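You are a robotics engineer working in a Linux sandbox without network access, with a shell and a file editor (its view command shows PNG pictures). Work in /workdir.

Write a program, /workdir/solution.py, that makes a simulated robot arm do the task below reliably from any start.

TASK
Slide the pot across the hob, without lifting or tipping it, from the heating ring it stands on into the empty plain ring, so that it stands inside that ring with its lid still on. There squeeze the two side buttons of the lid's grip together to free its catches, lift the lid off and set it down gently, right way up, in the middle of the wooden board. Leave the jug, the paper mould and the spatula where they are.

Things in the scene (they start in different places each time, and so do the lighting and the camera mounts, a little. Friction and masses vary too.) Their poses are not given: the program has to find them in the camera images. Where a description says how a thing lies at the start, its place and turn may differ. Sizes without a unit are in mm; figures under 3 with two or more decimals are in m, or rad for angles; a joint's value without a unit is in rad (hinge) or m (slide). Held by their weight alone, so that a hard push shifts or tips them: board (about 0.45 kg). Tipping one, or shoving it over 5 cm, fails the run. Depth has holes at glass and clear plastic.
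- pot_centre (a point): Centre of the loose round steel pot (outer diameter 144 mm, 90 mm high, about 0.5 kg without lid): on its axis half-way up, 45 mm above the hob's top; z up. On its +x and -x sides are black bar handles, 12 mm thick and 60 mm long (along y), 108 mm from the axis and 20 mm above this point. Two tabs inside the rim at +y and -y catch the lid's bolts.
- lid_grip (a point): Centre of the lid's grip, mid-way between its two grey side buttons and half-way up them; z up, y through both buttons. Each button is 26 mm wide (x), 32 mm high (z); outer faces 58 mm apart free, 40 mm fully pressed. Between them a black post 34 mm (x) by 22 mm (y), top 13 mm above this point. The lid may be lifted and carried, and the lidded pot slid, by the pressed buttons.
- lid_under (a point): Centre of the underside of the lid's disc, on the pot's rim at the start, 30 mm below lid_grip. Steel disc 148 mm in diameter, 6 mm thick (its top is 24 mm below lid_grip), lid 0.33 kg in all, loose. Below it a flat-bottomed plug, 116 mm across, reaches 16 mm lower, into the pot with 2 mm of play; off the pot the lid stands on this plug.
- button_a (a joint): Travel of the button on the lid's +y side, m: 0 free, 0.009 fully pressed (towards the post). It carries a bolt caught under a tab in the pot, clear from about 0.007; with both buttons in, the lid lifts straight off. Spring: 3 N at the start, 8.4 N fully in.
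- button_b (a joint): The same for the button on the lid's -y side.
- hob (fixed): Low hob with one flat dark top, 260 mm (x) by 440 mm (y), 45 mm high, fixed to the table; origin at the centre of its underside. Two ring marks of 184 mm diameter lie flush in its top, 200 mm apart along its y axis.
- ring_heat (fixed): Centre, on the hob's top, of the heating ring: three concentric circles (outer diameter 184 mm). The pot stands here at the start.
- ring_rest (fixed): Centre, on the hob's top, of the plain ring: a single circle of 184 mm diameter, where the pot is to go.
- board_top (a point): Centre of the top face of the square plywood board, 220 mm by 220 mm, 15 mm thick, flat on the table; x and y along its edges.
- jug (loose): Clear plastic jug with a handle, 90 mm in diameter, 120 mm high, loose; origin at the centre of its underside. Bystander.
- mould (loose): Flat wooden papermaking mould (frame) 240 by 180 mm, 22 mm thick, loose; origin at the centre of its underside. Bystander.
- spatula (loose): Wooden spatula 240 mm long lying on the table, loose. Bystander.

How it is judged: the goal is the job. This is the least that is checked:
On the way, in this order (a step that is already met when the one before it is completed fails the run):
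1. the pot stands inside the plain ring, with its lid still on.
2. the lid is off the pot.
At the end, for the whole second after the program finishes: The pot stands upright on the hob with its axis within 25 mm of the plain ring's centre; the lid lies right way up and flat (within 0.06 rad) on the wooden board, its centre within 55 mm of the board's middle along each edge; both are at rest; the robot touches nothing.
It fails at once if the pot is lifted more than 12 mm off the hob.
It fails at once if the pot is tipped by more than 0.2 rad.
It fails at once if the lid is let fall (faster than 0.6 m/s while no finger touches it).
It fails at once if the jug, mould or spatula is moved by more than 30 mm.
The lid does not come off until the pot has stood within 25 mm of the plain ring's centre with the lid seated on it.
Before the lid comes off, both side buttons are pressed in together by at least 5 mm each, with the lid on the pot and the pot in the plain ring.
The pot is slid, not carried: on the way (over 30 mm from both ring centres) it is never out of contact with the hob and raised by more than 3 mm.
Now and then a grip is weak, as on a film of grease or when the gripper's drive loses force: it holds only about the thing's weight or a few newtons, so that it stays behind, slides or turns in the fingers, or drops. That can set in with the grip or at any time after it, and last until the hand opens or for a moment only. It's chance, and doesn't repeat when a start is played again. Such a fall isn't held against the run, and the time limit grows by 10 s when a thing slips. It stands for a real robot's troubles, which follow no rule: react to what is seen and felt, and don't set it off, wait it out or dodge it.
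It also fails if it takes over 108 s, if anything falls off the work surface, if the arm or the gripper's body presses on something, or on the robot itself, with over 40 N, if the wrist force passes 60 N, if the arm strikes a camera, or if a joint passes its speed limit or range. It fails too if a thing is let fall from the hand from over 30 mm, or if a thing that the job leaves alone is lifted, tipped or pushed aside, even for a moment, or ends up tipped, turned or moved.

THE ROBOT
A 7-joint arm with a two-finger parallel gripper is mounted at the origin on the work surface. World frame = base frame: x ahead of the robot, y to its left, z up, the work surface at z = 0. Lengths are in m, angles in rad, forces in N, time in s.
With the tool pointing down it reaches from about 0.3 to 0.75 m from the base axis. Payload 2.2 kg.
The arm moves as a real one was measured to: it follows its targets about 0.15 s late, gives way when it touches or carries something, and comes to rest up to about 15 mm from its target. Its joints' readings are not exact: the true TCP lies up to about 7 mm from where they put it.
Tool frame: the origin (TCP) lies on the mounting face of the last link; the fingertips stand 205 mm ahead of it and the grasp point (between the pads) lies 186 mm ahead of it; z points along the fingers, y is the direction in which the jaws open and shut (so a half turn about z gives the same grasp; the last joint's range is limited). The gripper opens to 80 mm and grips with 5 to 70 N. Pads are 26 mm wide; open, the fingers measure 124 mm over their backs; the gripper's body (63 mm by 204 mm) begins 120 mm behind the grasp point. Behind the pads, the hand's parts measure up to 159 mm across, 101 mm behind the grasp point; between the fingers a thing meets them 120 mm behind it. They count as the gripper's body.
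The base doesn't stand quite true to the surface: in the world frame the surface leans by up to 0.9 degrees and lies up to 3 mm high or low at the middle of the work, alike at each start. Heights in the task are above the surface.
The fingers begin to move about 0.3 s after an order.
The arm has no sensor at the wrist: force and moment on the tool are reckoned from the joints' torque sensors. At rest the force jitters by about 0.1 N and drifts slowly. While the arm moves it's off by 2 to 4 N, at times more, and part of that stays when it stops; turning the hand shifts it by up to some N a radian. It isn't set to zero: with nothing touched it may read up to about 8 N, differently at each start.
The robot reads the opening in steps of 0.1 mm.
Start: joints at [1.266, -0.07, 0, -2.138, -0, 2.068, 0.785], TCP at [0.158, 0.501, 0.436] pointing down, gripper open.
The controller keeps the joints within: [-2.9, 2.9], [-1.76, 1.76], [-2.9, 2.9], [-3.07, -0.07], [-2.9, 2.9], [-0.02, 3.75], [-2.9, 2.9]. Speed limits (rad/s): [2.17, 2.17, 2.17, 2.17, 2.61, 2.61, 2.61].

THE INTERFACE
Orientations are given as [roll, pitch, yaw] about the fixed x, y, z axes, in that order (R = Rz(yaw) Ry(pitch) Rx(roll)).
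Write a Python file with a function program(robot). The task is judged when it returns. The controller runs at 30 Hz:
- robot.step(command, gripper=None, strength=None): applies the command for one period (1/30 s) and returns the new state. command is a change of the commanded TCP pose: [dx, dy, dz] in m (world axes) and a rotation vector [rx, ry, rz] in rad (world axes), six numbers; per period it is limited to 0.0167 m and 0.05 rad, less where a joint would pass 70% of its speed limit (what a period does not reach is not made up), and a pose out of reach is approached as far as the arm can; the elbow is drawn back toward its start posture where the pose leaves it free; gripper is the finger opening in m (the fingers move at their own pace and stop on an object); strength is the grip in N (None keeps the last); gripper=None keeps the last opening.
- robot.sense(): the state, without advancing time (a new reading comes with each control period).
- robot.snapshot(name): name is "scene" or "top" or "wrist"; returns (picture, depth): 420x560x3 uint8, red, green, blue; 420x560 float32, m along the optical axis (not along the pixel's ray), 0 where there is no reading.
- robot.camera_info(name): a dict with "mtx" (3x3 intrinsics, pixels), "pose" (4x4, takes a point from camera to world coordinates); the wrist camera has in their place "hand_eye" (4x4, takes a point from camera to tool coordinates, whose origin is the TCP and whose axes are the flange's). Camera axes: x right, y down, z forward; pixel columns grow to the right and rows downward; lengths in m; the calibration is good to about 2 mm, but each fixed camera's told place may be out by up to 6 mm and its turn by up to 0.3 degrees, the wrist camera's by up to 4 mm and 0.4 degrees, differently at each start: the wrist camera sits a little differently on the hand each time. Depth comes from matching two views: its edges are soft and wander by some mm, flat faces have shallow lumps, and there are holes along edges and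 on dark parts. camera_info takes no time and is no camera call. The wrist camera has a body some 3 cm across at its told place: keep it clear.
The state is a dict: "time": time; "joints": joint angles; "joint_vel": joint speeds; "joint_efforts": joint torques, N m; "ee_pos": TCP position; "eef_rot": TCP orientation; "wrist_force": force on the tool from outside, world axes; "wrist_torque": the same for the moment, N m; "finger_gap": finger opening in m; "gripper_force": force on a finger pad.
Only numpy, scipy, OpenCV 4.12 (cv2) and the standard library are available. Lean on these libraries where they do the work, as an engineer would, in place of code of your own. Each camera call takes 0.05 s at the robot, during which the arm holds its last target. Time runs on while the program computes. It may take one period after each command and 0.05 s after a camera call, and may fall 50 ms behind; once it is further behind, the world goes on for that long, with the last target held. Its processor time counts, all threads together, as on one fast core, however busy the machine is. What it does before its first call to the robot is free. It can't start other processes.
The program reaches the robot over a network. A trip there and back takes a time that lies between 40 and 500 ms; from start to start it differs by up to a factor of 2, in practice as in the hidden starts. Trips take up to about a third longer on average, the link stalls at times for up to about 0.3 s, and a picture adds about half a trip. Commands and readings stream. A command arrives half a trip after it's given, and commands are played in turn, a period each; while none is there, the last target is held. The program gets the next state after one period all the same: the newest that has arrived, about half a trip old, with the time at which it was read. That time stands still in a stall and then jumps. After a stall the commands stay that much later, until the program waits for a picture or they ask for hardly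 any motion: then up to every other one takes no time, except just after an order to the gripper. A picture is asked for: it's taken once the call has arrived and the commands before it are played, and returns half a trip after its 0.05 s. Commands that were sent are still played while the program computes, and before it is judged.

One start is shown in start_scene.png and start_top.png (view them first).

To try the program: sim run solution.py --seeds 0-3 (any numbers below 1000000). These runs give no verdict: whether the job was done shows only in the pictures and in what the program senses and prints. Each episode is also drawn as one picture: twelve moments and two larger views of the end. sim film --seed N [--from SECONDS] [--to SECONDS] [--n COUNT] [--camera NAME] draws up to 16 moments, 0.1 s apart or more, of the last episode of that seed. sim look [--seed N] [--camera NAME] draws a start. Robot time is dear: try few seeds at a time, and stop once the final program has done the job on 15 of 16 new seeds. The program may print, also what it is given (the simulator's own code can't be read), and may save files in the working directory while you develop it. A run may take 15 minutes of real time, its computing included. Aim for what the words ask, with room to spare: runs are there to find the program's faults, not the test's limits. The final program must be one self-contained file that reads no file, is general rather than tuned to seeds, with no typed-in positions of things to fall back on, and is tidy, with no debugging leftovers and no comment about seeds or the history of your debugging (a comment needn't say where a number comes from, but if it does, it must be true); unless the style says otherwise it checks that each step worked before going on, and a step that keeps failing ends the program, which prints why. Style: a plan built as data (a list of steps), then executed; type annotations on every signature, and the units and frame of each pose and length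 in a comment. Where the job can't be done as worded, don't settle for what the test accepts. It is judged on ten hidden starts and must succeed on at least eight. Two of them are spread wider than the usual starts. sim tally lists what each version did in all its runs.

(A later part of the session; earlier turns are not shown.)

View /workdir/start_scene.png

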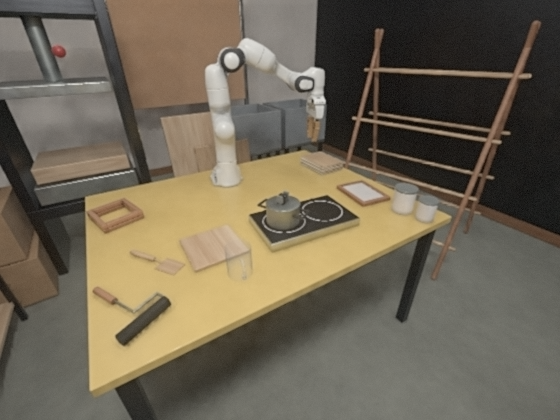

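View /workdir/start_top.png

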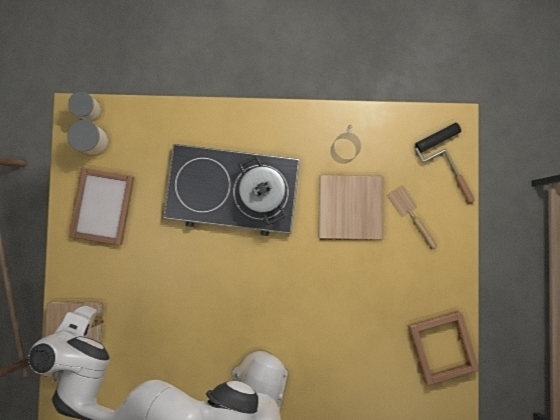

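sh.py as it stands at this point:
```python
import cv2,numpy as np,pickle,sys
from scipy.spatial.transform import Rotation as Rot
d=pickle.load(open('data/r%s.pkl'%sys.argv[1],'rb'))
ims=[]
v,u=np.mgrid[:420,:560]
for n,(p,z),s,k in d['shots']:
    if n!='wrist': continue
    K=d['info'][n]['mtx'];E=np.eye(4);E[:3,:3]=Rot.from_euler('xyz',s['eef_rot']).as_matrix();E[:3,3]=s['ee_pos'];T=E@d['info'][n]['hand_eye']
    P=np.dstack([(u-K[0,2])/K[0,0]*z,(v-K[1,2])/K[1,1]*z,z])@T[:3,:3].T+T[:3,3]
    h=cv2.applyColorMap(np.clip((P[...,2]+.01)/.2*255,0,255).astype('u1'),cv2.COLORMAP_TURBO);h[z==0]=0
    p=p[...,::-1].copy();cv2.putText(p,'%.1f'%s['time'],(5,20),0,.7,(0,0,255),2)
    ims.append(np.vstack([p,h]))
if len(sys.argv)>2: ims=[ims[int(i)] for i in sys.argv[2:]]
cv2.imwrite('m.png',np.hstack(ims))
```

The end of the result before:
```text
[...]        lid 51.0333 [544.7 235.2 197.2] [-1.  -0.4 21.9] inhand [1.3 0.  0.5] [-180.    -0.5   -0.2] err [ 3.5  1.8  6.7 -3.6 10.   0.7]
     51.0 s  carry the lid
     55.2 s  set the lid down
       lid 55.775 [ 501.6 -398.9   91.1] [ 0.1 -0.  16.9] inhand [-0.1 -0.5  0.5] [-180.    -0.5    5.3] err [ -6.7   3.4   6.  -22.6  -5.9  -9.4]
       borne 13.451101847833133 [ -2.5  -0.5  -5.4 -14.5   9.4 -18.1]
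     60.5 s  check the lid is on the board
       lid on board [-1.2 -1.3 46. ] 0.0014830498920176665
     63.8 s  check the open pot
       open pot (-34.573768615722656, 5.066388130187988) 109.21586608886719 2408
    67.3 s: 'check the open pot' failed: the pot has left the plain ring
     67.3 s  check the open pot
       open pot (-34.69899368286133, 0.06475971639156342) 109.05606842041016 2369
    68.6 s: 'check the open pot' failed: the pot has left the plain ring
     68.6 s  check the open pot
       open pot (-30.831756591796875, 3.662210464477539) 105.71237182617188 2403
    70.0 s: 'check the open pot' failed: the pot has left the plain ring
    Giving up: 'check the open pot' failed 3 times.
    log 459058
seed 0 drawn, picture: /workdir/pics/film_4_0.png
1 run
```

View /workdir/pics/film_4_0.png

```bash
cd /workdir; python3 sh.py 459058 4 6 12 14; cat > tr.py <<'E'
import pickle,sys,numpy as np
from scipy.spatial.transform import Rotation as Rot
np.set_printoptions(suppress=True,linewidth=200)
d=pickle.load(open('data/r%s.pkl'%sys.argv[1],'rb'));a,b=map(float,sys.argv[2:4]);k=int(sys.argv[4]) if len(sys.argv)>4 else 6
c=d['steps'][0][3]['ee_pos'].copy()
for i,(cm,g,st,s) in enumerate(d['steps']):
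    c+=cm[:3]
    if a<=s['time']<=b and (i%k==0 or g is not None):
        R=Rot.from_euler('xyz',s['eef_rot'])
        print('%.2f'%s['time'],g,((s['ee_pos']+R.apply([0,0,.186]))*1e3).round(1),'cmd-tcp',((c-s['ee_pos'])*1e3).round(1),'rpy',((s['eef_rot']+[0,np.pi,np.pi])%(2*np.pi)-np.pi).round(3),'F',s['wrist_force'].round(1),'gap %.1f %.1f'%(s['finger_gap']*1e3,s['gripper_force']))
E
python3 tr.py 459058 12 29 8; echo; python3 tr.py 459058 48 60.5 6
```

View /workdir/m.png

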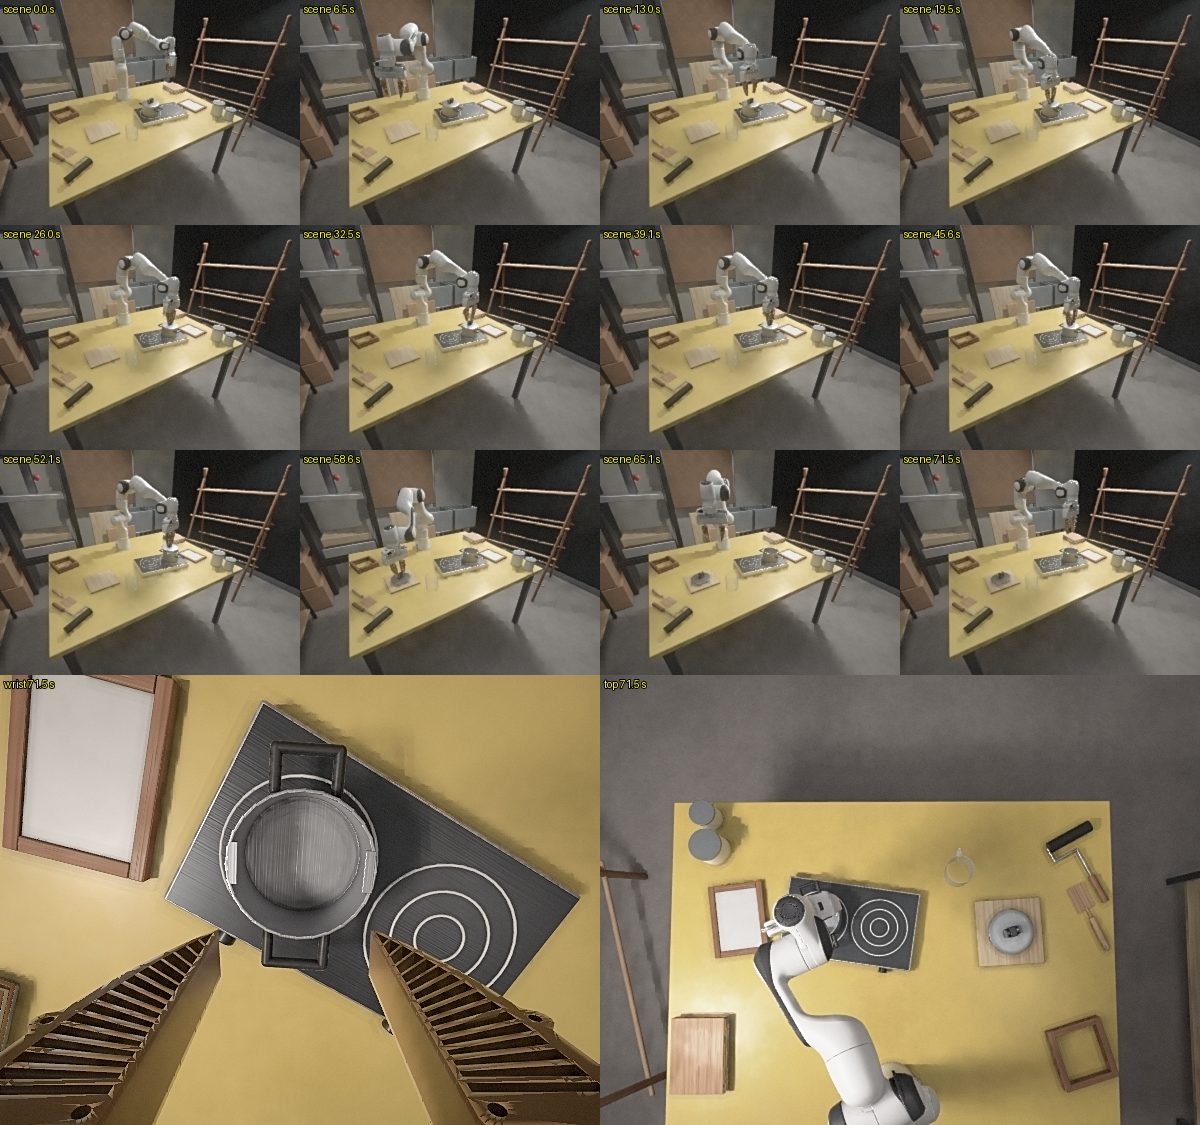

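```text
12.42 None [509.5  48.1 257.1] cmd-tcp [ 2.2  0.  -6. ] rpy [-0.025 -0.009  0.309] F [ 7.8 -0.9 -7.5] gap 80.5 0.0
12.68 None [509.5  48.1 257.1] cmd-tcp [  2.2  -0.3 -36.5] rpy [-0.025 -0.009  0.309] F [ 7.9 -0.9 -7.4] gap 80.5 0.0
12.95 None [509.1  47.9 248.3] cmd-tcp [  1.4  -0.2 -32.3] rpy [-0.023 -0.004  0.318] F [ 8.8 -1.6 -4.8] gap 80.5 0.0
13.22 None [509.2  48.  216.3] cmd-tcp [ -0.7  -0.2 -10.6] rpy [-0.017  0.007  0.334] F [ 8.8 -1.1 -7.1] gap 80.5 0.0
13.48 None [510.2  48.3 215.1] cmd-tcp [ -1.4  -0.9 -23.5] rpy [-0.017  0.005  0.342] F [ 7.8 -1.1 -5.5] gap 80.5 0.0
13.75 None [509.   47.9 204.8] cmd-tcp [  0.2  -0.8 -25.5] rpy [-0.017  0.002  0.346] F [ 9.  -1.4 -6. ] gap 80.5 0.0
14.01 None [509.5  47.2 190. ] cmd-tcp [  0.   -0.6 -16.3] rpy [-0.018  0.001  0.347] F [ 8.1 -0.3 -5.6] gap 80.5 0.0
14.28 None [510.1  46.6 178.4] cmd-tcp [-0.3 -0.  -4.8] rpy [-0.019 -0.001  0.348] F [ 7.7 -0.4 -5.6] gap 80.5 0.0
14.55 None [510.8  46.3 174.8] cmd-tcp [-1.   0.3 -1.2] rpy [-0.02  -0.003  0.348] F [ 7.7 -0.8 -5.5] gap 80.5 0.0
14.82 None [511.   46.2 174.9] cmd-tcp [-1.6  0.4 -2.1] rpy [-0.021 -0.004  0.348] F [ 7.8 -0.8 -5.7] gap 80.5 0.0
15.08 None [510.9  46.2 174.8] cmd-tcp [-2.   0.5 -3.2] rpy [-0.021 -0.004  0.348] F [ 7.8 -0.7 -5.6] gap 80.5 0.0
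15.35 None [510.1  46.1 173.8] cmd-tcp [-1.8  0.7 -3.1] rpy [-0.02  -0.002  0.348] F [ 8.  -1.1 -5.6] gap 80.5 0.0
16.22 None [508.9  46.1 171.8] cmd-tcp [ 2.8  2.9 -1.5] rpy [-0.02  -0.002  0.349] F [ 8.3 -0.9 -5.8] gap 80.5 0.0
16.48 None [508.9  46.1 171.8] cmd-tcp [ 5.3  4.4 -1.6] rpy [-0.02  -0.002  0.349] F [ 8.3 -1.  -5.9] gap 80.5 0.0
16.75 None [508.7  48.1 171.1] cmd-tcp [ 5.4  2.2 -1. ] rpy [-0.02  -0.001  0.351] F [ 7.8 -0.9 -6.3] gap 80.5 0.0
17.02 None [509.9  48.7 170.3] cmd-tcp [4.7 1.1 0.1] rpy [-0.021  0.     0.347] F [ 8.1 -1.3 -6.4] gap 80.5 0.0
17.28 None [510.1  48.2 170.2] cmd-tcp [5.5 1.7 0.6] rpy [-0.022  0.001  0.341] F [ 8.1 -1.1 -6.4] gap 80.5 0.0
17.55 None [511.1  47.9 170.5] cmd-tcp [5.6 2.3 0.7] rpy [-0.023 -0.     0.336] F [ 7.8 -1.8 -7. ] gap 80.5 0.0
17.82 None [512.6  48.4 170.7] cmd-tcp [4.9 2.3 0.8] rpy [-0.024 -0.001  0.332] F [ 7.1 -1.5 -7.3] gap 80.5 0.0
18.45 0.0 [514.4  49.3 170.9] cmd-tcp [3.3 1.4 0.7] rpy [-0.024 -0.003  0.329] F [ 7.5 -1.8 -7.2] gap 80.5 0.0
18.68 None [514.4  49.3 170.9] cmd-tcp [3.3 1.5 0.7] rpy [-0.024 -0.003  0.329] F [ 7.5 -1.8 -7.2] gap 80.5 0.0
18.94 None [514.4  49.3 170.9] cmd-tcp [3.3 1.4 0.7] rpy [-0.024 -0.003  0.329] F [ 7.6 -1.9 -7.2] gap 80.5 0.0
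19.21 None [514.4  49.3 170.9] cmd-tcp [3.3 1.4 0.7] rpy [-0.024 -0.003  0.329] F [ 7.6 -1.9 -7.3] gap 67.2 0.0
19.48 None [514.5  49.3 171. ] cmd-tcp [3.2 1.4 0.6] rpy [-0.024 -0.003  0.329] F [ 6.8 -2.  -6.3] gap 40.1 8.3
19.75 None [514.9  49.3 171.3] cmd-tcp [2.9 1.3 0.3] rpy [-0.024 -0.003  0.329] F [ 7.7 -1.6 -6.7] gap 36.6 45.0
20.02 None [514.9  49.3 171.3] cmd-tcp [ 2.9  1.3 -1.9] rpy [-0.024 -0.003  0.329] F [ 7.7 -1.5 -6.6] gap 36.6 45.0
20.28 None [514.9  49.3 171.2] cmd-tcp [ 3.   2.2 -2.7] rpy [-0.024 -0.003  0.329] F [ 7.6 -1.6 -6.6] gap 36.6 45.0
20.55 None [514.9  49.3 171.2] cmd-tcp [ 3.8  7.2 -2.7] rpy [-0.024 -0.003  0.329] F [ 7.2 -1.6 -4.2] gap 36.6 45.0
20.82 None [514.9  49.5 171.2] cmd-tcp [ 5.4 16.1 -2.8] rpy [-0.026 -0.003  0.329] F [ 7.8 -3.  -4.1] gap 36.6 45.0
21.08 None [515.   53.  171.1] cmd-tcp [ 7.7 25.2 -2.9] rpy [-0.028 -0.002  0.328] F [ 7.6 -4.9 -4.2] gap 36.6 45.0
21.35 None [517.3  62.6 171. ] cmd-tcp [ 8.5 31.9 -3. ] rpy [-0.029 -0.004  0.329] F [ 7.4 -4.4 -2.8] gap 36.6 45.0
21.62 None [520.2  76.4 170.9] cmd-tcp [ 9.  36.8 -3.1] rpy [-0.028 -0.007  0.33 ] F [ 8.  -4.1 -3.9] gap 36.6 45.0
21.88 None [522.9  93.6 170.7] cmd-tcp [ 9.3 39.9 -3.2] rpy [-0.027 -0.007  0.331] F [ 8.5 -3.9 -3.1] gap 36.6 45.0
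22.15 None [525.6 112.9 170.5] cmd-tcp [ 9.6 41.4 -3.3] rpy [-0.026 -0.007  0.331] F [ 8.2 -4.  -3.5] gap 36.6 45.0
22.42 None [528.3 133.5 170.3] cmd-tcp [10.  41.2 -3.4] rpy [-0.024 -0.005  0.33 ] F [ 8.3 -3.4 -3.5] gap 36.6 45.0
22.68 None [531.1 153.5 170. ] cmd-tcp [10.2 39.9 -3.4] rpy [-0.022 -0.004  0.33 ] F [ 8.2 -4.6 -4.1] gap 36.6 45.0
22.95 None [534.3 173.8 169.8] cmd-tcp [ 9.8 35.7 -3.4] rpy [-0.022 -0.003  0.329] F [ 8.4 -3.9 -3.4] gap 36.6 45.0
23.22 None [537.5 191.7 169.6] cmd-tcp [ 8.9 30.8 -3.4] rpy [-0.021 -0.002  0.329] F [ 7.6 -4.3 -3.1] gap 36.6 45.0
23.48 None [540.6 207.  169.5] cmd-tcp [ 7.5 24.7 -3.4] rpy [-0.021 -0.001  0.328] F [ 7.8 -3.8 -3. ] gap 36.6 45.0
23.75 None [543.1 219.2 169.4] cmd-tcp [ 5.8 17.5 -3.3] rpy [-0.022 -0.     0.328] F [ 7.4 -4.9 -3.2] gap 36.6 45.0
24.02 None [544.9 227.7 169.3] cmd-tcp [ 4.   9.9 -3.3] rpy [-0.022 -0.     0.328] F [ 7.7 -4.7 -3.9] gap 36.6 45.0
24.28 None [545.9 232.  169.2] cmd-tcp [ 2.8  5.5 -3.2] rpy [-0.022  0.     0.329] F [ 8.4 -5.  -3.6] gap 36.6 45.0
24.55 None [546.  232.4 169.2] cmd-tcp [ 2.5  5.3 -3.2] rpy [-0.022  0.     0.329] F [ 8.1 -5.  -3.1] gap 36.7 45.0
24.81 None [546.  232.4 169.2] cmd-tcp [ 2.6  6.3 -3.2] rpy [-0.024  0.     0.329] F [ 7.6 -4.9 -2.7] gap 36.7 45.0
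25.07 None [546.  232.5 169.2] cmd-tcp [ 2.6  7.3 -3.2] rpy [-0.025  0.     0.329] F [ 7.6 -5.5 -2.7] gap 36.7 45.0
25.34 None [546.  233.1 169.3] cmd-tcp [ 2.7  7.7 -3.2] rpy [-0.026 -0.     0.329] F [ 8.5 -5.1 -3.8] gap 36.6 45.0
25.62 None [546.2 234.3 169.3] cmd-tcp [ 2.6  7.2 -3.2] rpy [-0.027 -0.001  0.33 ] F [ 8.7 -5.3 -3.5] gap 36.6 45.0
25.65 0.08 [546.2 234.4 169.2] cmd-tcp [ 2.6  7.1 -3.2] rpy [-0.027 -0.001  0.33 ] F [ 8.6 -5.3 -3.5] gap 36.6 45.0
25.88 None [546.3 235.3 169.3] cmd-tcp [ 2.6  6.2 -3.2] rpy [-0.028 -0.001  0.331] F [ 8.5 -5.2 -3.2] gap 36.6 45.0
26.15 None [546.4 235.9 169.3] cmd-tcp [ 2.7  5.5 -3.2] rpy [-0.028 -0.001  0.331] F [ 8.5 -5.3 -2.8] gap 36.6 45.0
26.42 None [545.8 237.4 168.9] cmd-tcp [ 3.2  3.9 -2.8] rpy [-0.029 -0.001  0.332] F [ 8.8 -4.2 -3.8] gap 50.0 5.2
26.68 None [544.9 238.  165.5] cmd-tcp [3.2 2.7 0.6] rpy [-0.03   0.004  0.333] F [ 8.3 -2.3 -6.7] gap 76.4 0.0
26.92 None [545.4 238.4 165.3] cmd-tcp [ 2.8  2.  11.5] rpy [-0.031  0.004  0.332] F [ 8.3 -2.6 -6.7] gap 80.0 0.0
27.22 None [545.6 238.3 165.4] cmd-tcp [ 2.3  2.7 48.3] rpy [-0.031  0.004  0.332] F [ 8.2 -2.3 -6.9] gap 80.0 0.0
27.48 None [546.5 238.5 166.3] cmd-tcp [ 1.5  2.6 79.9] rpy [-0.031  0.002  0.332] F [ 7.8 -2.3 -7.5] gap 80.0 0.0
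27.75 None [553.3 241.4 187.5] cmd-tcp [-4.2 -0.3 63.6] rpy [-0.032 -0.008  0.331] F [ 8.2 -1.6 -8.4] gap 80.0 0.0
28.02 None [552.9 241.2 231.9] cmd-tcp [-2.7 -0.5 19.3] rpy [-0.035 -0.013  0.33 ] F [ 7.8 -0.8 -6.6] gap 80.0 0.0
28.92 None [550.6 239.4 249.6] cmd-tcp [-5.8 -3.   4.7] rpy [-0.038 -0.009  0.328] F [ 8.7 -0.6 -7.1] gap 80.0 0.0

48.15 None [547.2 236.7 169.5] cmd-tcp [-4.1 -2.6  1.7] rpy [-0.017 -0.005  0.379] F [ 8.9 -0.6 -9.4] gap 36.9 44.8
48.35 None [547.  236.6 169.3] cmd-tcp [-3.9 -2.5  1.9] rpy [-0.017 -0.005  0.379] F [ 8.2 -0.7 -7. ] gap 36.9 44.8
48.55 None [547.  236.6 169.3] cmd-tcp [-3.8 -2.5  1.9] rpy [-0.017 -0.005  0.379] F [ 8.3 -0.7 -7. ] gap 36.9 44.8
48.75 None [547.  236.6 169.3] cmd-tcp [-3.8 -2.5  2.8] rpy [-0.017 -0.005  0.379] F [ 8.3 -0.6 -6.9] gap 36.9 44.8
48.95 None [547.  236.6 169.3] cmd-tcp [-3.8 -2.5  9.1] rpy [-0.017 -0.005  0.379] F [ 8.4 -0.7 -6.9] gap 36.9 44.8
49.15 None [547.  236.6 169.3] cmd-tcp [-3.8 -2.5 19.4] rpy [-0.017 -0.005  0.379] F [ 8.4 -0.7 -7.2] gap 36.9 44.8
49.35 None [547.1 236.6 169.7] cmd-tcp [-3.8 -2.5 29.3] rpy [-0.017 -0.006  0.379] F [  8.5  -0.5 -10.6] gap 36.9 44.8
49.55 None [548.6 237.3 175.8] cmd-tcp [-3.7 -2.5 29.6] rpy [-0.017 -0.016  0.379] F [  6.6  -1.2 -11.9] gap 36.9 44.8
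49.75 None [550.7 238.2 187.3] cmd-tcp [-3.5 -2.3 19. ] rpy [-0.016 -0.033  0.379] F [  8.4  -0.9 -10.3] gap 36.9 44.8
49.94 None [550.6 238.1 196.3] cmd-tcp [-3.1 -2.1 10.1] rpy [-0.016 -0.041  0.379] F [ 8.9 -1.7 -9.8] gap 36.9 44.8
50.15 None [549.  237.4 198.7] cmd-tcp [-2.8 -1.9  7.6] rpy [-0.016 -0.038  0.379] F [ 9.5 -1.1 -9.9] gap 36.9 44.8
50.35 None [547.  236.4 198. ] cmd-tcp [-2.2 -1.7  8.3] rpy [-0.017 -0.031  0.379] F [ 9.8 -0.8 -9.3] gap 36.9 44.8
51.27 None [543.5 234.7 197.6] cmd-tcp [-0.6 -0.8  9.8] rpy [-0.018 -0.016  0.378] F [  9.7  -0.7 -10. ] gap 36.9 44.8
51.47 None [543.5 234.7 197.6] cmd-tcp [ 0.2 -1.5 11.4] rpy [-0.018 -0.016  0.378] F [  9.7  -0.7 -10. ] gap 36.9 44.8
51.67 None [543.5 234.7 198. ] cmd-tcp [ -0.4 -17.2  12.7] rpy [-0.018 -0.015  0.378] F [  9.6  -0.8 -10.3] gap 36.9 44.8
51.88 None [543.8 234.8 200.1] cmd-tcp [ -3.  -51.   11.9] rpy [-0.018 -0.013  0.379] F [  9.4  -1.  -10.6] gap 36.9 44.8
52.08 None [544.8 228.  201.7] cmd-tcp [ -8.2 -94.3  11.3] rpy [-0.02  -0.008  0.379] F [  8.3   0.6 -11.5] gap 36.9 44.8
52.27 None [548.5 199.6 204.2] cmd-tcp [ -18.6 -129.3    9.1] rpy [-0.023  0.001  0.377] F [  8.9   0.7 -11.6] gap 36.9 44.8
52.48 None [546.  151.7 205. ] cmd-tcp [ -25.4 -153.7    8.3] rpy [-0.025  0.013  0.374] F [  9.2   0.  -10.3] gap 36.9 44.8
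52.67 None [538.7  90.9 206.8] cmd-tcp [ -27.9 -169.2    6.2] rpy [-0.02   0.024  0.37 ] F [ 10.1   0.  -11.2] gap 36.9 44.8
52.88 None [528.   20.7 207.8] cmd-tcp [ -25.9 -174.4    4.4] rpy [-0.011  0.031  0.367] F [ 8.7  1.2 -9.6] gap 36.9 44.8
53.08 None [516.6 -54.9 208.7] cmd-tcp [ -20.  -170.1    2.6] rpy [-0.003  0.031  0.366] F [ 8.2  1.1 -9.8] gap 36.9 44.8
53.27 None [ 506.6 -131.6  209.5] cmd-tcp [ -10.7 -157.2    0.6] rpy [-0.006  0.016  0.369] F [10.1  0.1 -9.5] gap 36.9 44.8
53.48 None [ 494.5 -204.6  210.3] cmd-tcp [   4.  -137.7   -1.5] rpy [-0.021  0.001  0.377] F [ 7.   0.7 -8.9] gap 36.9 44.8
53.67 None [ 490.9 -269.4  210.6] cmd-tcp [  11.3 -110.2   -3.3] rpy [-0.03  -0.011  0.383] F [  8.3  -1.2 -10.8] gap 36.9 44.8
53.88 None [ 492.6 -325.7  208. ] cmd-tcp [ 13.2 -74.   -1.9] rpy [-0.04  -0.019  0.387] F [ 7.7 -0.8 -9.1] gap 36.9 44.8
54.08 None [ 496.9 -370.8  204.8] cmd-tcp [ 11.8 -36.5  -3.9] rpy [-0.055 -0.025  0.388] F [ 8.5 -0.4 -8.6] gap 36.9 44.8
54.27 None [ 500.9 -396.7  201.8] cmd-tcp [  6.7 -14.3 -34.4] rpy [-0.058 -0.023  0.389] F [ 8.2 -0.7 -8.1] gap 36.9 44.8
54.48 None [ 503.9 -403.3  199.4] cmd-tcp [  0.7  -5.3 -76. ] rpy [-0.049 -0.018  0.389] F [ 8.2  1.1 -7.4] gap 36.9 44.8
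54.67 None [ 499.8 -403.2  181.6] cmd-tcp [ -1.   -0.2 -82.4] rpy [-0.025 -0.006  0.387] F [ 8.7 -0.4 -6.6] gap 36.9 44.8
54.87 None [ 494.4 -400.8  137.5] cmd-tcp [ -1.4   3.2 -38.8] rpy [0.007 0.012 0.386] F [ 7.9  0.4 -8.6] gap 36.9 44.8
55.07 None [ 492.5 -399.    96.1] cmd-tcp [-1.2  3.1  2.7] rpy [0.015 0.021 0.386] F [  8.3   0.1 -11.8] gap 36.9 44.8
55.86 None [ 501.9 -399.4   91.5] cmd-tcp [-3.8  4.   7.1] rpy [ 0.001 -0.01   0.387] F [ 7.7 -0.5 -9.8] gap 36.9 44.8
56.06 None [ 502.  -399.4   91.6] cmd-tcp [-3.8  4.   6.9] rpy [ 0.001 -0.01   0.387] F [ 7.8 -0.4 -9.9] gap 36.9 44.8
56.26 None [ 502.  -399.4   91.6] cmd-tcp [-5.2  5.1  0.2] rpy [ 0.001 -0.01   0.387] F [ 7.7 -0.5 -9.9] gap 36.9 44.8
56.46 None [ 503.  -398.9   91.4] cmd-tcp [-6.8  6.  -9.9] rpy [ 0.001 -0.014  0.387] F [ 7.8 -0.7 -9.8] gap 36.9 44.8
56.65 None [ 502.8 -398.4   88.9] cmd-tcp [ -7.4   6.5 -11.3] rpy [ 0.    -0.019  0.387] F [ 8.1 -0.6 -8.4] gap 36.9 44.8
56.86 None [ 500.1 -396.6   80.3] cmd-tcp [-3.9  3.6 -4.5] rpy [-0.007 -0.021  0.391] F [ 7.9 -0.8 -8.3] gap 36.9 44.8
57.06 None [ 498.7 -396.    74.9] cmd-tcp [-1.7  1.5 -2.5] rpy [-0.015 -0.021  0.397] F [ 7.3  1.1 -3.9] gap 37.0 44.8
57.26 None [ 498.8 -396.4   74.8] cmd-tcp [-1.9  1.4 -5.3] rpy [-0.017 -0.02   0.402] F [ 7.4  1.1 -3.2] gap 37.0 44.8
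57.46 None [ 499.  -396.1   74.3] cmd-tcp [-1.8  1.3 -5.5] rpy [-0.017 -0.022  0.405] F [ 7.8  1.5 -1.4] gap 37.0 44.8
57.65 None [ 499.2 -395.8   73.6] cmd-tcp [-1.9  1.  -4.8] rpy [-0.018 -0.023  0.406] F [7.1 2.  1.2] gap 37.0 44.8
57.86 None [ 499.3 -395.8   73.5] cmd-tcp [-1.9  0.9 -4.7] rpy [-0.018 -0.022  0.406] F [6.7 2.5 3.6] gap 37.0 44.8
58.06 None [ 499.3 -395.8   73.5] cmd-tcp [-1.9  0.9 -4.7] rpy [-0.017 -0.022  0.406] F [6.6 2.6 3.6] gap 37.0 44.8
58.16 0.08 [ 499.2 -395.8   73.5] cmd-tcp [-1.9  0.9 -4.7] rpy [-0.017 -0.022  0.406] F [6.6 2.6 3.6] gap 37.0 44.8
58.26 None [ 499.3 -395.8   73.5] cmd-tcp [-1.9  0.9 -4.7] rpy [-0.018 -0.022  0.406] F [6.5 2.6 3.6] gap 37.0 44.8
58.45 None [ 499.3 -395.8   73.5] cmd-tcp [-1.9  0.9 -4.7] rpy [-0.017 -0.022  0.406] F [6.5 2.6 3.6] gap 37.0 44.8
58.66 None [ 499.3 -395.8   73.5] cmd-tcp [-1.9  1.  -4.7] rpy [-0.018 -0.022  0.406] F [6.5 2.6 3.6] gap 37.0 44.8
58.86 None [ 499.7 -396.8   73.2] cmd-tcp [-1.8  1.3 -4.4] rpy [-0.022 -0.024  0.406] F [7.4 1.3 0.1] gap 44.2 7.1
59.06 None [ 499.4 -396.7   72.2] cmd-tcp [-1.2  1.4 -3.4] rpy [-0.022 -0.026  0.406] F [ 8.2  0.2 -4.8] gap 63.5 0.0
59.26 None [ 498.1 -397.3   69.2] cmd-tcp [-0.   1.7 -0.4] rpy [-0.023 -0.024  0.407] F [ 8.1 -0.  -5.4] gap 79.1 0.0
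59.46 None [ 498.5 -397.2   69.2] cmd-tcp [-0.7  2.  10.3] rpy [-0.024 -0.025  0.409] F [ 8.2  0.2 -5.5] gap 80.0 0.0
59.66 None [ 498.5 -397.3   69.1] cmd-tcp [-1.7  2.9 37. ] rpy [-0.024 -0.025  0.41 ] F [ 8.2  0.3 -5.5] gap 80.0 0.0
59.85 None [ 498.4 -397.8   69.7] cmd-tcp [-2.6  4.  65.7] rpy [-0.026 -0.024  0.408] F [ 8.4  0.2 -6.5] gap 80.0 0.0
60.06 None [ 503.6 -402.8   88.1] cmd-tcp [-5.5  6.3 64.6] rpy [-0.052 -0.033  0.404] F [ 9.1 -0.2 -8.6] gap 80.0 0.0
60.26 None [ 504.  -403.2  122.2] cmd-tcp [-5.5  6.1 31.9] rpy [-0.062 -0.037  0.399] F [ 8.3 -0.1 -6.3] gap 80.0 0.0
60.46 None [ 500.5 -400.7  147.8] cmd-tcp [-2.7  3.8  6.2] rpy [-0.06  -0.034  0.394] F [ 8.6 -0.  -6.8] gap 80.0 0.0
```

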